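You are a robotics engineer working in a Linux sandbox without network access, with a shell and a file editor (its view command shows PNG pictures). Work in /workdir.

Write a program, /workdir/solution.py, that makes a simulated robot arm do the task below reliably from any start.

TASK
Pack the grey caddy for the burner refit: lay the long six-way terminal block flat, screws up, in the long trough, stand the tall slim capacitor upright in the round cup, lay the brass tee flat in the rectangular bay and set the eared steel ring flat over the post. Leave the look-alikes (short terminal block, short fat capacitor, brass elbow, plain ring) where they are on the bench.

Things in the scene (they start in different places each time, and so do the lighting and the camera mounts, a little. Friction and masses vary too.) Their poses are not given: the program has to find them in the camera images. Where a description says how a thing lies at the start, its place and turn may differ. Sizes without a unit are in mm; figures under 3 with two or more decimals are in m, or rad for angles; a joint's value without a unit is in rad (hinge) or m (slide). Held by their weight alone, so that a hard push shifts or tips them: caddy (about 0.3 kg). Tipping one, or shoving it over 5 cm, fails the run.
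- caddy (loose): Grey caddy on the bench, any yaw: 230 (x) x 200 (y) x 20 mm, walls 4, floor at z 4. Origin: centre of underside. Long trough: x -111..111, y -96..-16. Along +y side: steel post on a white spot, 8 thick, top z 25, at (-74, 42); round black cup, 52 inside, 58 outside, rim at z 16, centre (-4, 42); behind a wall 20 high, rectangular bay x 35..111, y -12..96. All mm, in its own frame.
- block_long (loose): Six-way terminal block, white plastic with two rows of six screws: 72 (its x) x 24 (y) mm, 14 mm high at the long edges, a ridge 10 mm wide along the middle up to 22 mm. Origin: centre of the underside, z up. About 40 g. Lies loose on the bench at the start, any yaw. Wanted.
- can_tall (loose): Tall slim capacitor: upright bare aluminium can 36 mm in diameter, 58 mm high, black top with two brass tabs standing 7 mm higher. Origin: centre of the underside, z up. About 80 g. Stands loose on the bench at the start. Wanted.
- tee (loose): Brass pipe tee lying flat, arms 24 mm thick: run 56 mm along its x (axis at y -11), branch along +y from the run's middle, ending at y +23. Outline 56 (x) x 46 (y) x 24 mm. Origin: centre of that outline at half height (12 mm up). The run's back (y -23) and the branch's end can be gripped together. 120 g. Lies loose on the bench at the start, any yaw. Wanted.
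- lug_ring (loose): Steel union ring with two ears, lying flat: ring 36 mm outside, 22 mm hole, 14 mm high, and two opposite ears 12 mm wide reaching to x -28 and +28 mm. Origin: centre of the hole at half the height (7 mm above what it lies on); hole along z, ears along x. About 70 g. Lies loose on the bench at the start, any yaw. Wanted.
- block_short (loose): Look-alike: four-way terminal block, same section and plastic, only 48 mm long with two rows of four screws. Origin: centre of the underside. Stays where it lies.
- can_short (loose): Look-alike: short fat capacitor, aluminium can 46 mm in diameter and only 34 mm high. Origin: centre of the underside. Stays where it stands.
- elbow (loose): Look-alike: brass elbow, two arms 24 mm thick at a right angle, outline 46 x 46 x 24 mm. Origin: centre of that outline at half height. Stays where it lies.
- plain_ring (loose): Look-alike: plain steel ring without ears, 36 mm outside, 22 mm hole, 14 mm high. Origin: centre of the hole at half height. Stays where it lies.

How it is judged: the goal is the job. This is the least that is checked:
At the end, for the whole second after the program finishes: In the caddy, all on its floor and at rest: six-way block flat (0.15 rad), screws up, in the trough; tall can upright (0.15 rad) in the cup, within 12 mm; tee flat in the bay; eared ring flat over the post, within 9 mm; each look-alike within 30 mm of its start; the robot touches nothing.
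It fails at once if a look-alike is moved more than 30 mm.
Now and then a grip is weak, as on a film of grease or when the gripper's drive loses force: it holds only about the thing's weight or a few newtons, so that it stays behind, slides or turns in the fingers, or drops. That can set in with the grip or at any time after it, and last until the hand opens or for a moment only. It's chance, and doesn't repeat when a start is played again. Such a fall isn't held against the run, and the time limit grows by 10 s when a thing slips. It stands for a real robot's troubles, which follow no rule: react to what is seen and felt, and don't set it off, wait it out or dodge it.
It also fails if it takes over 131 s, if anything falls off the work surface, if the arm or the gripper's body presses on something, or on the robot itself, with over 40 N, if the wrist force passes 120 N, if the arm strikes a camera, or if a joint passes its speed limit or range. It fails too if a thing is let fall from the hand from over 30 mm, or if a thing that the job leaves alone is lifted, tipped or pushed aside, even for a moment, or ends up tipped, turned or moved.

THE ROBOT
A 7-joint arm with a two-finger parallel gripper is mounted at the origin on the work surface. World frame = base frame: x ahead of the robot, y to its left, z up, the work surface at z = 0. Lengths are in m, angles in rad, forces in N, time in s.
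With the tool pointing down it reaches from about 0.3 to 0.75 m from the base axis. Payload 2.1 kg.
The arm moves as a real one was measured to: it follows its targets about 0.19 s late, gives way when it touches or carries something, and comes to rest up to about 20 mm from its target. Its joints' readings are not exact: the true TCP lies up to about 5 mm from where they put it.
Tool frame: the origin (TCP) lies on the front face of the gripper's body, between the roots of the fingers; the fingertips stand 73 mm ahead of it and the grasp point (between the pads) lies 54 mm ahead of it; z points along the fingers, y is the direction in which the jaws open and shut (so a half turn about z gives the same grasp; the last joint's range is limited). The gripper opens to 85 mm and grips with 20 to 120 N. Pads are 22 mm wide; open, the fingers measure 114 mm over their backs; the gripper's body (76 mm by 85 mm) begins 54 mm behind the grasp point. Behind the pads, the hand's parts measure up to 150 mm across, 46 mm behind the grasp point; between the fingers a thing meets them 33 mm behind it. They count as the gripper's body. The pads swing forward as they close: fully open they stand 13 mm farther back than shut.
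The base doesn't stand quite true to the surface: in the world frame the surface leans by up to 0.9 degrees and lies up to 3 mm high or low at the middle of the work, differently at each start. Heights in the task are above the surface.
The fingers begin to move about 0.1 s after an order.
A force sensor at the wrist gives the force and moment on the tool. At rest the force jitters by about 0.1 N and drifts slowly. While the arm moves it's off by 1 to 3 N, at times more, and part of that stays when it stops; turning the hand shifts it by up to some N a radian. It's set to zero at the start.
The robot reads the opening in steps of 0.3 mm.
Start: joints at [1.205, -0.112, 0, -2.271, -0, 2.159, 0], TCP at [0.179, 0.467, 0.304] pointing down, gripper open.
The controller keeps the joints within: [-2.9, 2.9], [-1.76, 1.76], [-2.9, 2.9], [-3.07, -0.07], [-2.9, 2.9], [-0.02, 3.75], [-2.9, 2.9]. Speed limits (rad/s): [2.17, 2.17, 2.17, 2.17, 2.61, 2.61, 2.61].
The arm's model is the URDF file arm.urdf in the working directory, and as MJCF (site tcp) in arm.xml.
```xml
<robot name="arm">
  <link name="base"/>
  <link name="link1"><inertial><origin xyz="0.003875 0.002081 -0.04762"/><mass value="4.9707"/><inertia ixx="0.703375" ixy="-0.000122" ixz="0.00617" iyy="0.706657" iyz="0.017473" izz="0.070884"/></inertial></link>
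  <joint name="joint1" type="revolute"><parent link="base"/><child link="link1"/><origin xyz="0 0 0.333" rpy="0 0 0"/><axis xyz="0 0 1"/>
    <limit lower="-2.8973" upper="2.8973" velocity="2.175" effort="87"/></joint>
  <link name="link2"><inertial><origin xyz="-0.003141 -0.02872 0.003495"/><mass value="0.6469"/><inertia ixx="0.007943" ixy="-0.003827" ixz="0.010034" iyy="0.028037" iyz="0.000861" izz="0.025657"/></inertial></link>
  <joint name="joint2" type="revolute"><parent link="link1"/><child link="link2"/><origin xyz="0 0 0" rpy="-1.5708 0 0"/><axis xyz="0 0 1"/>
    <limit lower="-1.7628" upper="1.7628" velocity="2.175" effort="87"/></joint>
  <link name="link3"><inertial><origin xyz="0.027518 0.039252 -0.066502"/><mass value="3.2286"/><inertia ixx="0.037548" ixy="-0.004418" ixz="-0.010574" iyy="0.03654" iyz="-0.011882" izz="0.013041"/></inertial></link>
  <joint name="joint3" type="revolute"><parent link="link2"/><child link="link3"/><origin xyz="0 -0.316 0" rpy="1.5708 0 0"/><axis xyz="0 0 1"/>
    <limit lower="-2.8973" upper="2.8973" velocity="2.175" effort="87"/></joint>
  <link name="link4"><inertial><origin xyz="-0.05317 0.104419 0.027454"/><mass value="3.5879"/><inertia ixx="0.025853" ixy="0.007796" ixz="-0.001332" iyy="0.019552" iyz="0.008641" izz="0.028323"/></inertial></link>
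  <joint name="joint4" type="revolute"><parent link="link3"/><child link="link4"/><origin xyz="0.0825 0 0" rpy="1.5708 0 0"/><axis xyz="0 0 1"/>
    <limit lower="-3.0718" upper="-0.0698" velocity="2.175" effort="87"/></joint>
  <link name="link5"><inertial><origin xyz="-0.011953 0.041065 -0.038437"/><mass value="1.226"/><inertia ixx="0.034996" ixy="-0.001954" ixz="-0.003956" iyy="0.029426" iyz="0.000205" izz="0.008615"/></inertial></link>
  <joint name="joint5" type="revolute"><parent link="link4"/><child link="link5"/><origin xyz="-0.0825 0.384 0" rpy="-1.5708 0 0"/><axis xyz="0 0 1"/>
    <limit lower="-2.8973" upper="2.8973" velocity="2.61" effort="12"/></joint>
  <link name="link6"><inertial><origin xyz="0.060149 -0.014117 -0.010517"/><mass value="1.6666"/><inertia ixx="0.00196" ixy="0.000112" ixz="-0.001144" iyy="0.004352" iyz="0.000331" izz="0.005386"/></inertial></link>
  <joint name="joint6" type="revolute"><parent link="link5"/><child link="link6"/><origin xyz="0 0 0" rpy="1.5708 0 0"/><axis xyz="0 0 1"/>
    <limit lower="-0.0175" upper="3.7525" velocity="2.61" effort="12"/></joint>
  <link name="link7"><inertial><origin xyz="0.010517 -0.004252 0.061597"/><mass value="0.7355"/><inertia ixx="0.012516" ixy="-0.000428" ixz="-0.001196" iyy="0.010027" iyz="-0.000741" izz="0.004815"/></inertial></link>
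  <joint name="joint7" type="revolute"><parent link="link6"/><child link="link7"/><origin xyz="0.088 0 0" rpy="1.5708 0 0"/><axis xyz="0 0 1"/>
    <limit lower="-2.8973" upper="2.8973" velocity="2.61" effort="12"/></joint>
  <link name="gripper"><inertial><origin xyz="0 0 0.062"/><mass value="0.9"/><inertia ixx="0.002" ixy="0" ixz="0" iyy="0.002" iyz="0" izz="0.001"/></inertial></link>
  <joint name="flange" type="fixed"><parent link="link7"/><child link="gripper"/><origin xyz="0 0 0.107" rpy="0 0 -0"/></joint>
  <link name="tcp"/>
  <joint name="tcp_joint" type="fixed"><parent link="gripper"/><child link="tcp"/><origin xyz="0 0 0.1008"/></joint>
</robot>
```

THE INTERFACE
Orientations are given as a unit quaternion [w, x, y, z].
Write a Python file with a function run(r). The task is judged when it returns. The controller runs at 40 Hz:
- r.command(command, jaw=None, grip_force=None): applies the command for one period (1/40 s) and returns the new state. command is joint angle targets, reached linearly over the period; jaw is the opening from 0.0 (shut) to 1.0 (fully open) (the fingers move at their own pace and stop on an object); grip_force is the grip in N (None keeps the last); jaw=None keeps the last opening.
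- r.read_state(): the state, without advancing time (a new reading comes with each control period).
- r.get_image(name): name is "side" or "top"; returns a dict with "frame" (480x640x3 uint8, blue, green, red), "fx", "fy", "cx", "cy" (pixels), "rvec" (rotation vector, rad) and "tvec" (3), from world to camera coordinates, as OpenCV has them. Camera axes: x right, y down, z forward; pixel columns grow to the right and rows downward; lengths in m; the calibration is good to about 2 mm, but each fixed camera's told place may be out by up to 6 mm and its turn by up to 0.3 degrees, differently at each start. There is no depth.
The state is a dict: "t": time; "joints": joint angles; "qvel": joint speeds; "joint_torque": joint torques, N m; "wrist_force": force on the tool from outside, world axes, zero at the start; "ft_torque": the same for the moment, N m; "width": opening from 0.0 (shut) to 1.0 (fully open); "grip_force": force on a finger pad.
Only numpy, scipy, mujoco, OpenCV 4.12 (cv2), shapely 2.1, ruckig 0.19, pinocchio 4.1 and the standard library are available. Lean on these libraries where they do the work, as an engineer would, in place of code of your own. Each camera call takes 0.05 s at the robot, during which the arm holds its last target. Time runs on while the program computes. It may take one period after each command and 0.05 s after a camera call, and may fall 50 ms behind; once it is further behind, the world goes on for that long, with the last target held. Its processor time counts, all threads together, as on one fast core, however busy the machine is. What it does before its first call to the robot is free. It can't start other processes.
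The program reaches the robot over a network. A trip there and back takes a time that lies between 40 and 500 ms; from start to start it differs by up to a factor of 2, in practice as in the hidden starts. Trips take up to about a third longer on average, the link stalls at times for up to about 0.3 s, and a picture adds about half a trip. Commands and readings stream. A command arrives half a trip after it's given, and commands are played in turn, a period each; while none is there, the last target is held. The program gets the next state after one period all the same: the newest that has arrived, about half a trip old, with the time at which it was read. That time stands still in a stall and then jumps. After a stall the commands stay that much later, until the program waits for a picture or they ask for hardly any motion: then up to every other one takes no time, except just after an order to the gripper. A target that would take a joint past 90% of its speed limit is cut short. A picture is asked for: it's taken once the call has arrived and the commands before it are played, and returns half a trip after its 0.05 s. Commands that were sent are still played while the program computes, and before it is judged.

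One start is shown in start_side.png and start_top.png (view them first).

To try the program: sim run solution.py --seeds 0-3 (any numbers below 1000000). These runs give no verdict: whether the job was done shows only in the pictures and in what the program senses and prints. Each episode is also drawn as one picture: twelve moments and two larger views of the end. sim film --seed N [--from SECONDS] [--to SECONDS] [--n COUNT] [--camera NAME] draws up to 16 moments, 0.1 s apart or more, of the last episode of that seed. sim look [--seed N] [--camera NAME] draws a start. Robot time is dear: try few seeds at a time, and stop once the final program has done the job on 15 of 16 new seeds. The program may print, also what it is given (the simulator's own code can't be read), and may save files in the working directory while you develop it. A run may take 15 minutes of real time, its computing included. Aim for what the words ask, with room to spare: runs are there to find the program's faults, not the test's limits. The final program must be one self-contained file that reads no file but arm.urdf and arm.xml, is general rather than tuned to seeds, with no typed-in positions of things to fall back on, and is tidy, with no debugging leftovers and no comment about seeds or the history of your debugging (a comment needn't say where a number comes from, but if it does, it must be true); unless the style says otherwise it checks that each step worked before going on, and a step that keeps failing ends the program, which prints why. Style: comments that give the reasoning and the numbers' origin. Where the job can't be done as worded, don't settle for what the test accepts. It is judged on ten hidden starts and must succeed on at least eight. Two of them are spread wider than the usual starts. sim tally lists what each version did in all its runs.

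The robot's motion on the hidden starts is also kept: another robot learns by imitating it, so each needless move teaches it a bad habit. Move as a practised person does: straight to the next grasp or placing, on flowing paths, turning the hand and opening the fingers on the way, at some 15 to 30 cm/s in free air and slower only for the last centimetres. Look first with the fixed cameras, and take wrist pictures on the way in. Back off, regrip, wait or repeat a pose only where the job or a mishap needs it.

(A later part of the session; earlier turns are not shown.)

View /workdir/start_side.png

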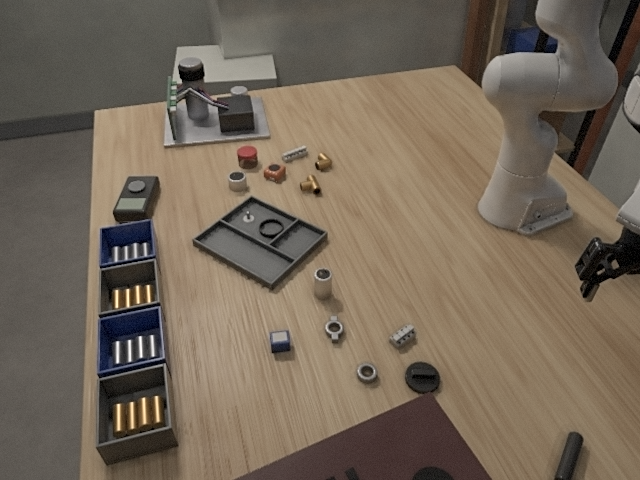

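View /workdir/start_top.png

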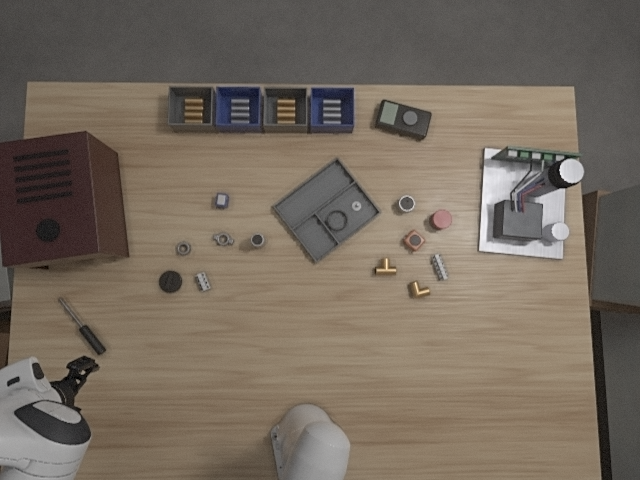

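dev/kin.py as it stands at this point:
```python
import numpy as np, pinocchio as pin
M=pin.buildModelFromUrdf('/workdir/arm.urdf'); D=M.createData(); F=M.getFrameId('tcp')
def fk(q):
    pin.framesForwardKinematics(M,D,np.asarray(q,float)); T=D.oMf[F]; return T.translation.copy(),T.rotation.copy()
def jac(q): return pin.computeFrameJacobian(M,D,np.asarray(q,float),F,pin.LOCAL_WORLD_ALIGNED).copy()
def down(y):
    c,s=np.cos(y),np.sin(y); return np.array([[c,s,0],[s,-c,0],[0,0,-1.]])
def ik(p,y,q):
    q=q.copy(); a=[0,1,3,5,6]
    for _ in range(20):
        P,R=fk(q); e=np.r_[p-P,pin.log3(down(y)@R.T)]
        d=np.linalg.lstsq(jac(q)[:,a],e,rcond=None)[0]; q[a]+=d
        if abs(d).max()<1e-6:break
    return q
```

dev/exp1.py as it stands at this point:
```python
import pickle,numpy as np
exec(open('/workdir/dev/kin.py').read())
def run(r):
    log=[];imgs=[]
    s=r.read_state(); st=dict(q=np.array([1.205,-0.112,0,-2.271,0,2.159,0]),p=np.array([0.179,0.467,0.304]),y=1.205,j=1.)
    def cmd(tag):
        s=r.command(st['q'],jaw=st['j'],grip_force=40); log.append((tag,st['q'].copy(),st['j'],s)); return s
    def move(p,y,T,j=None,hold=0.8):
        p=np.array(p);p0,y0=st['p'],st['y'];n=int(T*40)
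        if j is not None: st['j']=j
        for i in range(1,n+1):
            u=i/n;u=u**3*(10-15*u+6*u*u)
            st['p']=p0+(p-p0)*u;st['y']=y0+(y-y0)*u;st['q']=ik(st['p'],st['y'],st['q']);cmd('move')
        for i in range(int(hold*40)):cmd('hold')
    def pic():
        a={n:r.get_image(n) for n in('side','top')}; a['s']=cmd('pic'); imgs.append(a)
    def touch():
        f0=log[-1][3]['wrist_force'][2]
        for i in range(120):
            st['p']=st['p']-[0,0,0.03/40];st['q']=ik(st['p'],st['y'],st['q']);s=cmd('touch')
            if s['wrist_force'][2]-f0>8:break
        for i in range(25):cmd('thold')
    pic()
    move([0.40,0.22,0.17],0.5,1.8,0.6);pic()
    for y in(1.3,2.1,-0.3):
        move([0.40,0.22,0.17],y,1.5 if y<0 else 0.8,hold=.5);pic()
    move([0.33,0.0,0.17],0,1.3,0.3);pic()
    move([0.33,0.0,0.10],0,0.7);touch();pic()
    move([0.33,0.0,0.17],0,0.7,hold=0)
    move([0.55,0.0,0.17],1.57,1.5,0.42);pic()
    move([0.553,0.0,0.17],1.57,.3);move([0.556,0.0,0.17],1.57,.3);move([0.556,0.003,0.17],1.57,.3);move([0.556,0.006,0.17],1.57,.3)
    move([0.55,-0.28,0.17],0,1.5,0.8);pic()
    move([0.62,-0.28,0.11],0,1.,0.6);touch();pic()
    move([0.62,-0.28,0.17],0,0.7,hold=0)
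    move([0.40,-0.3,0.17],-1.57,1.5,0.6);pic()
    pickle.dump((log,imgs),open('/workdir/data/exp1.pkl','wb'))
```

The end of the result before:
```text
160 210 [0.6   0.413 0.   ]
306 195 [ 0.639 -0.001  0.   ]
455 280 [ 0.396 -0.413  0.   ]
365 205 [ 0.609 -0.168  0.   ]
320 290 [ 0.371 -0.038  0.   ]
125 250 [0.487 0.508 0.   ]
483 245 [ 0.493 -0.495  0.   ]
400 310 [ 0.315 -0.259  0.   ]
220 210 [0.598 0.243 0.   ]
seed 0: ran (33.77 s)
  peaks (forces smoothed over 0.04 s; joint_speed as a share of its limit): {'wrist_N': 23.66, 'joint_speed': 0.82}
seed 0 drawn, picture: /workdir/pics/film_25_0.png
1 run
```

```bash
cd /workdir; cat > dev/plot.py <<'E'
import numpy as np,cv2
def plot(fn,t,rows,W=1500,H=220):
    out=[]
    for name,Y in rows:
        Y=np.asarray(Y).reshape(len(t),-1);im=np.full((H,W,3),255,np.uint8);lo,hi=np.nanmin(Y),np.nanmax(Y)+1e-9
        X=(t-t[0])/(t[-1]-t[0])*(W-1)
        for k in range(int(t[0])+1,int(t[-1])+1):
            x=int((k-t[0])/(t[-1]-t[0])*(W-1));cv2.line(im,(x,0),(x,H),(230,230,230));cv2.putText(im,str(k),(x,H-3),0,.35,(0,0,0))
        y0=int(H-5-(0-lo)/(hi-lo)*(H-10));cv2.line(im,(0,y0),(W,y0),(180,180,180))
        for k in range(Y.shape[1]):
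            cv2.polylines(im,[np.c_[X,H-5-(Y[:,k]-lo)/(hi-lo)*(H-10)].astype(np.int32)],False,[(0,0,220),(0,160,0),(220,0,0),(0,160,200),(200,0,200),(160,160,0),(0,0,0)][k],1,16)
        cv2.putText(im,f'{name} [{lo:.4g},{hi:.4g}]',(5,14),0,.5,(0,0,0));out.append(im)
    cv2.imwrite(fn,np.vstack(out))
E
cat > dev/a1.py <<'E'
import pickle,sys;sys.path.insert(0,'dev')
from kin import *;from plot import *
np.set_printoptions(precision=4,suppress=True,linewidth=160)
log,imgs=pickle.load(open('data/exp1.pkl','rb'))
t=np.array([l[3]['t'] for l in log]);Q=np.array([l[1] for l in log]);q=np.array([l[3]['joints'] for l in log])
P=np.array([fk(a)[0] for a in Q]);p=np.array([fk(a)[0] for a in q])
for i in range(1,len(log)):
    if log[i-1][0] in('hold','thold') and log[i][0]!=log[i-1][0]: print(round(t[i],2),(q-Q)[i-1]*1e3,(p-P)[i-1]*1e3,log[i-1][3]['wrist_force'])
plot('pics/p.png',t,[('P',np.c_[P,p]),('ep',np.clip(p-P,-.02,.02)),('eq',np.clip(q-Q,-.04,.04)),('F',[l[3]['wrist_force'] for l in log]),('M',[l[3]['ft_torque'] for l in log]),('w',[[l[2],l[3]['width']] for l in log])])
for n in('side','top'):
    o=[]
    for a in imgs:
        d=a[n];P,R=fk(a['s']['joints']);K=np.array([[d['fx'],0,d['cx']],[0,d['fy'],d['cy']],[0,0,1]])
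        uv=cv2.projectPoints(np.array([P,P+R[:,2]*.073]),d['rvec'],d['tvec'],K,None)[0][:,0]
        im=cv2.resize(cv2.getRectSubPix(d['frame'],(131,131),tuple(uv[0])),None,fx=3,fy=3,interpolation=cv2.INTER_CUBIC)
        for w in uv: cv2.circle(im,tuple(((w-uv[0]+65)*3+1).astype(int)),2,(0,255,0),-1)
        o.append(im)
    o+=[o[0]*0]*(12-len(o))
    cv2.imwrite(f'pics/g_{n}.png',np.vstack([np.hstack(o[i*4:i*4+4]) for i in range(3)]))
E
python dev/a1.py
```

View /workdir/pics/p.png

View /workdir/pics/g_side.png

View /workdir/pics/g_top.png

View /workdir/pics/film_25_0.png

```text
3.14 [  7.1693  -3.5352  -6.9745  -6.0426   0.0029 -14.3019  -2.8363] [-4.6869 -2.479  -1.8672] [ 0.326  -0.0757 -0.3011]
4.7 [  7.1652  -3.5239  -6.84    -6.0336   0.0001 -14.2987  16.8608] [-4.7124 -2.426  -1.8687] [ 0.0117  0.1214 -0.2161]
6.27 [  7.1723  -3.5317  -6.8062  -6.0411   0.0092 -14.3053  17.0185] [-4.7248 -2.4112 -1.8685] [-0.3234  0.0375  0.0043]
8.54 [  7.1777  -3.5308  -6.7957  -6.0207   0.0011 -14.297  -22.521 ] [-4.7181 -2.3998 -1.8607] [ 0.5374 -0.4923 -0.0453]
10.91 [ 10.088   30.0775  -8.5693  24.1734   0.0032 -20.987   16.6722] [ 2.5044  1.1144 -3.0591] [ 0.4817 -0.2869  0.0131]
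12.44 [ 10.0809   1.2244  -8.566   -0.6718   0.0033 -14.0279  16.477 ] [-3.5855  0.6582 -1.7957] [ 0.4066 -0.3332 -0.1715]
14.46 [ 10.0851 -55.1394  -8.3695 -15.028    0.0011 -50.7991  13.6116] [-4.7387  0.5141 10.1973] [-4.9321 -0.9718 13.3208]
17.73 [ 10.0842  -0.4644  -8.3529 -18.6861  -0.0052  27.5751  16.8365] [-2.6785  0.7471 -4.6686] [-0.2186 -0.0693  0.0022]
18.86 [ 10.0802  -3.5319  -8.3511 -21.1275  -0.0062  27.3159  16.7726] [-3.3078  0.7507 -3.9839] [-0.3143  0.0713  0.0734]
19.96 [ 10.0815  -3.4016  -8.3513 -21.1194   0.0045  27.4818  16.7769] [-3.2673  0.7559 -4.0462] [-0.3024  0.2757 -0.0911]
21.05 [  4.6825  -3.4253  -5.4993 -21.1052   0.0021  27.4374  11.3788] [-3.2635 -0.6011 -4.0343] [-0.0839  0.0785 -0.0366]
22.15 [ -0.7152  -3.4706  -1.9343 -21.1453   0.0084  27.4141   5.978 ] [-3.2677 -1.5458 -4.0291] [-0.1266  0.1398 -0.1254]
24.75 [  0.328   -2.1722  -4.9513 -20.7331  -0.0037  32.4316 -23.6747] [-2.8585 -1.8303 -4.403 ] [ 0.6645 -0.3552 -0.0133]
26.58 [ -3.6998   0.9323   0.5334 -17.7567  -0.0027  32.5368 -22.9516] [-1.7594 -1.5692 -5.1558] [ 0.3925 -0.2332 -0.1959]
29.14 [ -3.663  -32.6232   0.5416 -18.4163  -0.0034 -32.95   -19.9743] [-6.6124  0.6789 11.8611] [-2.0018  1.1432  8.0834]
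32.42 [  1.6161  31.6453  -2.5979  32.046   -0.0003 -25.5417 -21.5461] [ 3.2207 -3.0966 -5.8996] [ 0.0603 -1.036   0.0584]
```

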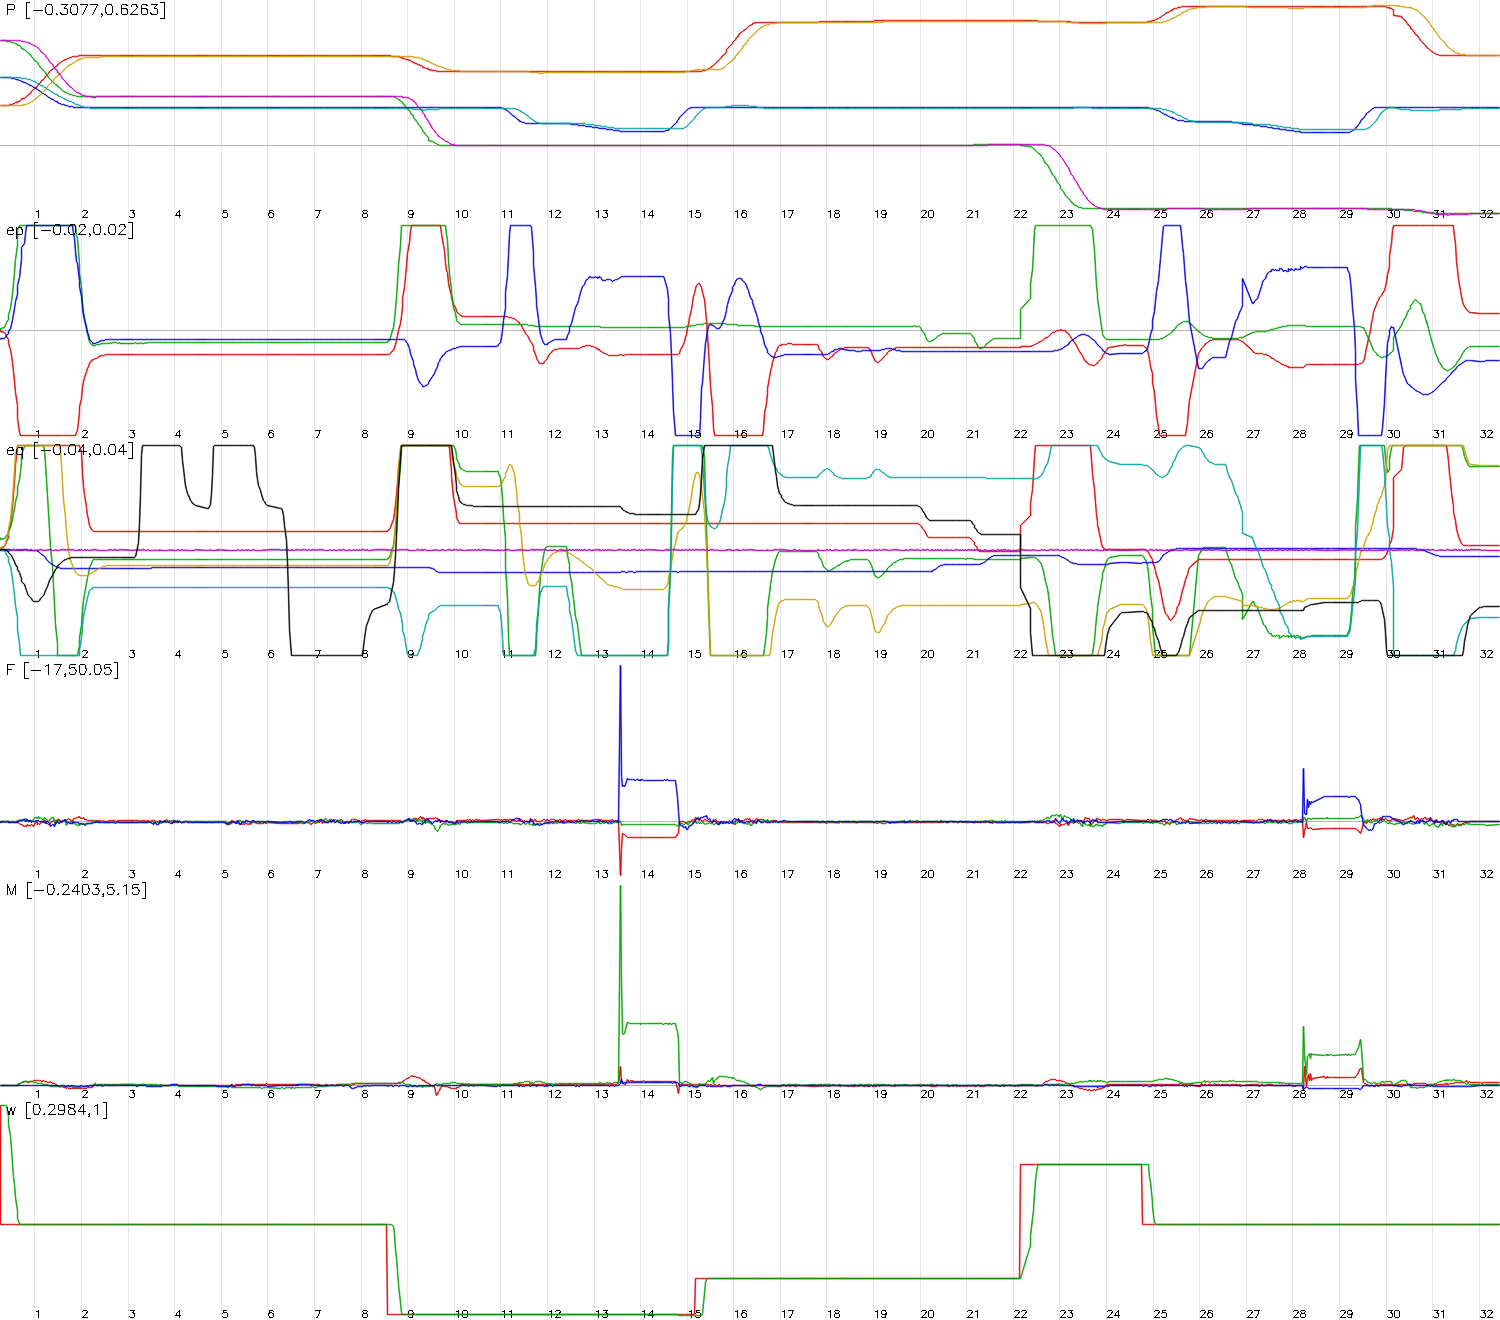

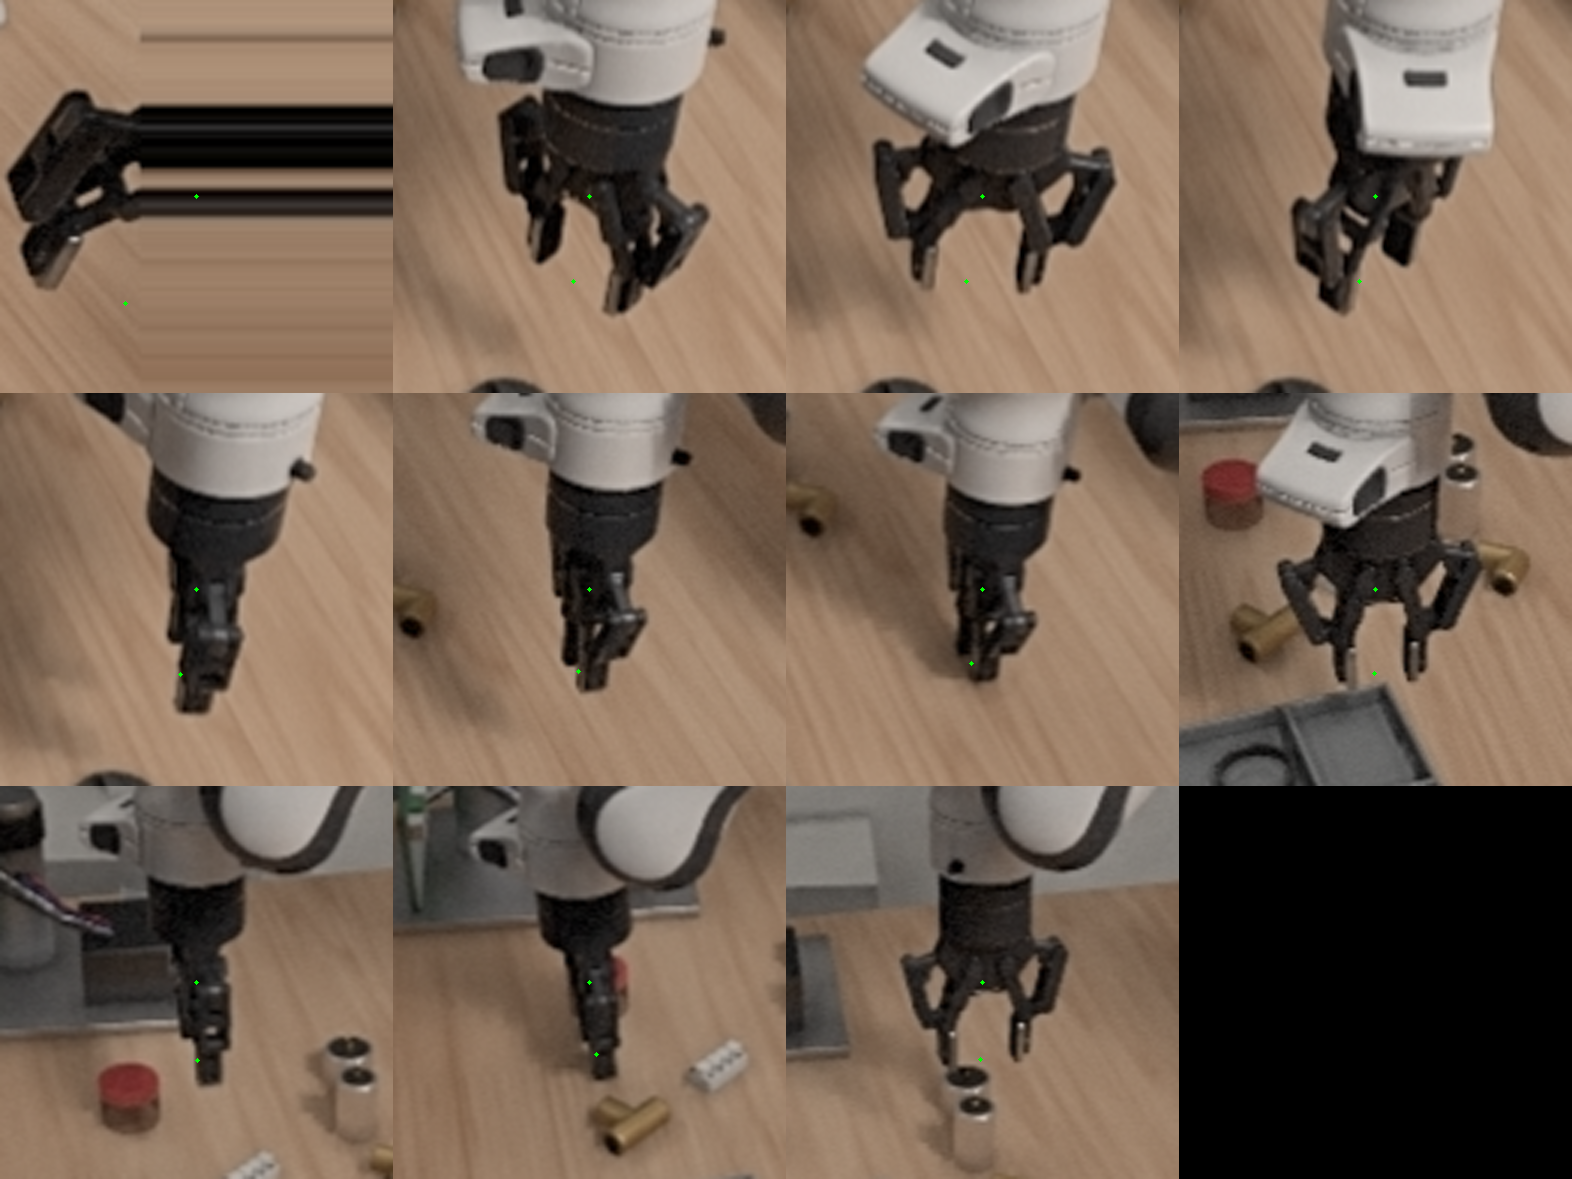

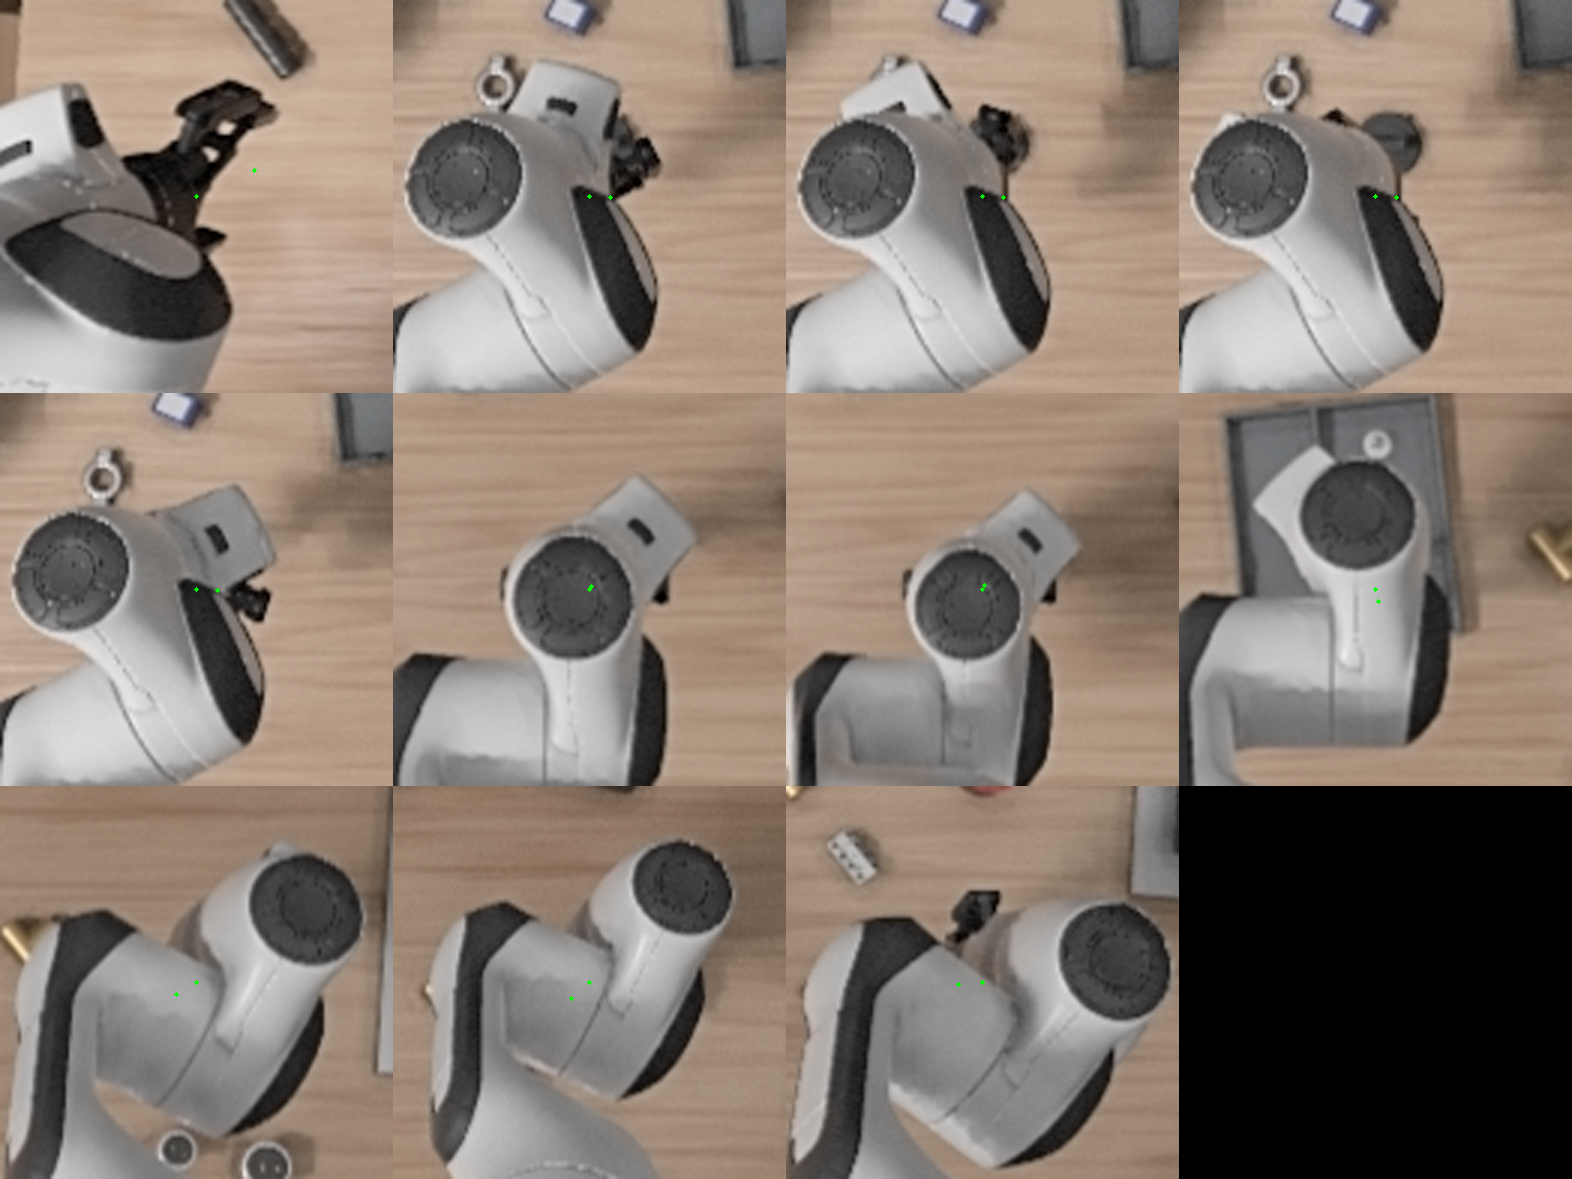

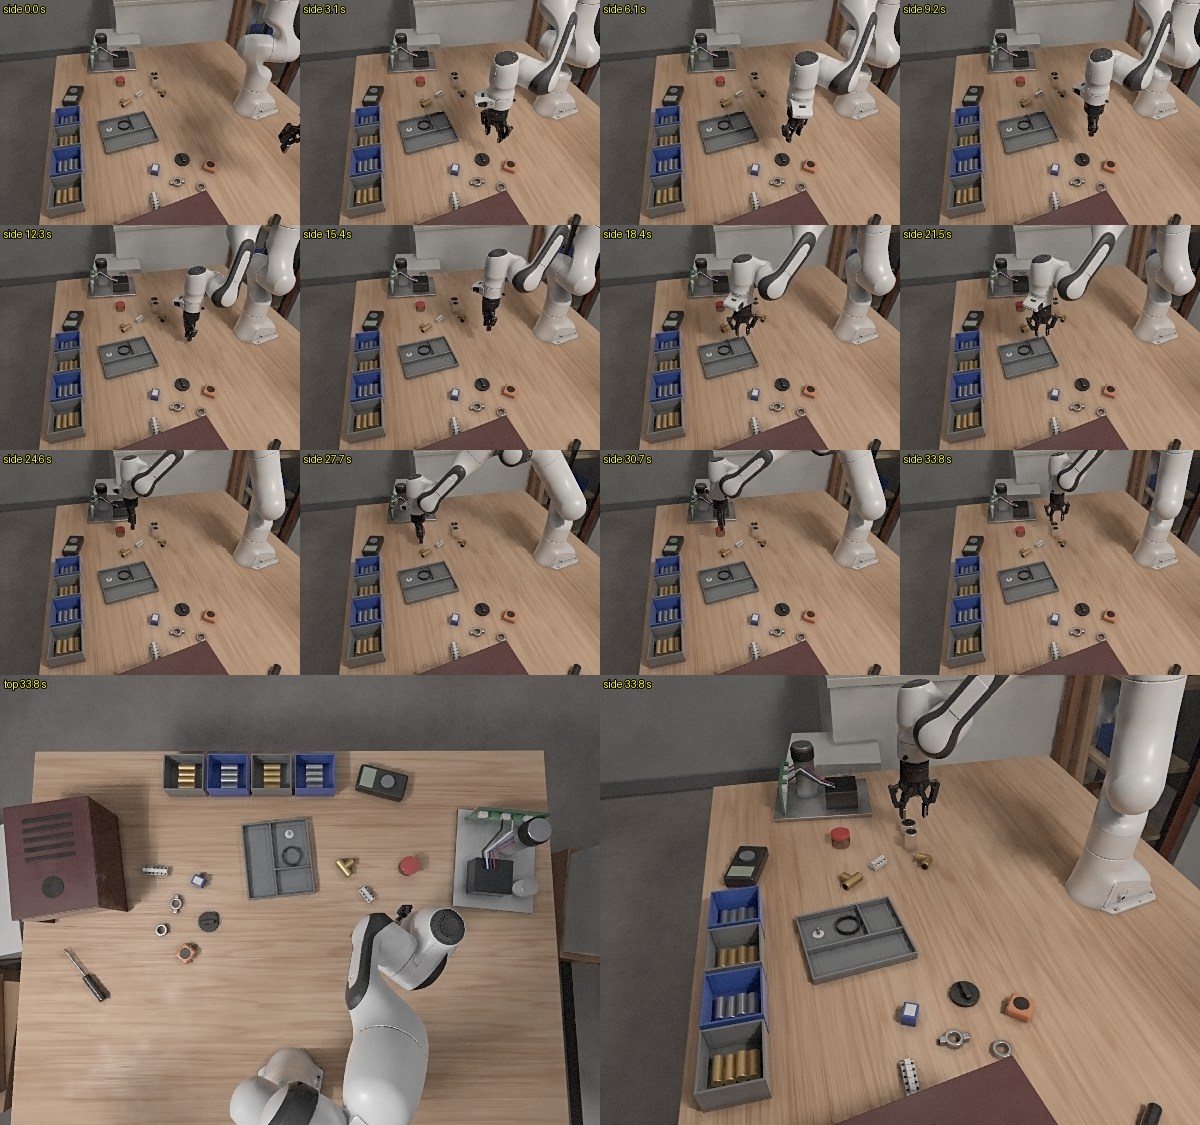

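```bash
cd /workdir; cat > dev/a2.py <<'E'
import pickle,sys;sys.path.insert(0,'dev')
from kin import *;from plot import *
from scipy.optimize import least_squares
np.set_printoptions(precision=3,suppress=True,linewidth=160)
log,imgs=pickle.load(open('data/exp1.pkl','rb'))
t=np.array([l[3]['t'] for l in log]);Q=np.array([l[1] for l in log]);q=np.array([l[3]['joints'] for l in log]);v=np.array([l[3]['qvel'] for l in log]);tau=np.array([l[3]['joint_torque'] for l in log])
print(np.round(np.diff(t)[:90],3))
g=np.array([pin.computeGeneralizedGravity(M,D,a).copy() for a in q])
plot('pics/p.png',t,[('tau-g',np.clip(tau-g,-4,4)),('v',v),('dt',np.gradient(t))],H=350)
J=np.array([jac(a) for a in q]);arm=np.array([.161,.236,.154,.104,.0567,.0485,.033])
acc=np.zeros_like(v);acc[1:-1]=(v[2:]-v[:-2])/.05
ine=np.array([pin.rnea(M,D,a,b,c).copy() for a,b,c in zip(q,v,acc)])-g+arm*acc
ok=np.ones(len(t),bool);dt=np.diff(t,prepend=-1)
for i in np.where(abs(dt-.025)>.012)[0]: ok[max(0,i-3):i+8]=False
ok&=np.array([np.linalg.norm(l[3]['wrist_force'])<4 for l in log])
idx=np.arange(len(t))
def res(x):
    Qd=np.array([np.interp(idx-x[0],idx,Q[:,k]) for k in range(7)]).T
    e=Qd-q
    Kx=np.repeat(x[1:3],3);Dx=np.repeat(x[3:5],3)
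    T=np.array([40,30,50,25,35,25,10])*x[5]*e+np.einsum('nij,ni->nj',J,Kx*np.einsum('nij,nj->ni',J,e)-Dx*np.einsum('nij,nj->ni',J,v))-x[6:13]*v-x[13:20]*np.sign(v)-ine-x[20:27]
    return (T*(abs(v)>.02))[ok].ravel()
x0=np.r_[3,400,15,37,2,1,4,6,5,5,3,2,1,np.ones(7)*.3,np.zeros(7)]
r=least_squares(res,x0,loss='soft_l1',f_scale=.2);print(r.x[:6],r.x[6:13],r.x[13:20],r.x[20:],np.std(r.fun.reshape(-1,7),0),sep='\n')
E
python dev/a2.py
```

View /workdir/pics/p.png

```text
[0.017 0.    0.    0.083 0.017 0.025 0.033 0.017 0.025 0.025 0.033 0.025 0.017 0.025 0.025 0.017 0.033 0.025 0.025 0.    0.058 0.017 0.025 0.033 0.017 0.033
 0.025 0.017 0.033 0.017 0.033 0.025 0.025 0.017 0.033 0.025 0.025 0.025 0.017 0.033 0.025 0.017 0.025 0.025 0.033 0.025 0.025 0.025 0.025 0.017 0.025 0.033
 0.017 0.025 0.025 0.033 0.025 0.025 0.017 0.033 0.025 0.025 0.025 0.017 0.033 0.025 0.008 0.042 0.017 0.025 0.033 0.025 0.017 0.033 0.025 0.017 0.033 0.017
 0.033 0.017 0.025 0.033 0.025 0.017 0.033 0.017 0.033 0.025 0.017 0.025]
[-1.443 74.287 -0.87  13.36   0.322  0.177]
[ 2.524  0.796  5.     2.524  3.     1.138 -0.111]
[ 0.282  0.11   0.3    0.131  0.3   -0.027  0.048]
[-0.195 -0.083 -0.     0.11  -0.     0.055 -0.012]
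[0.25  0.777 0.    0.335 0.    0.112 0.068]
```

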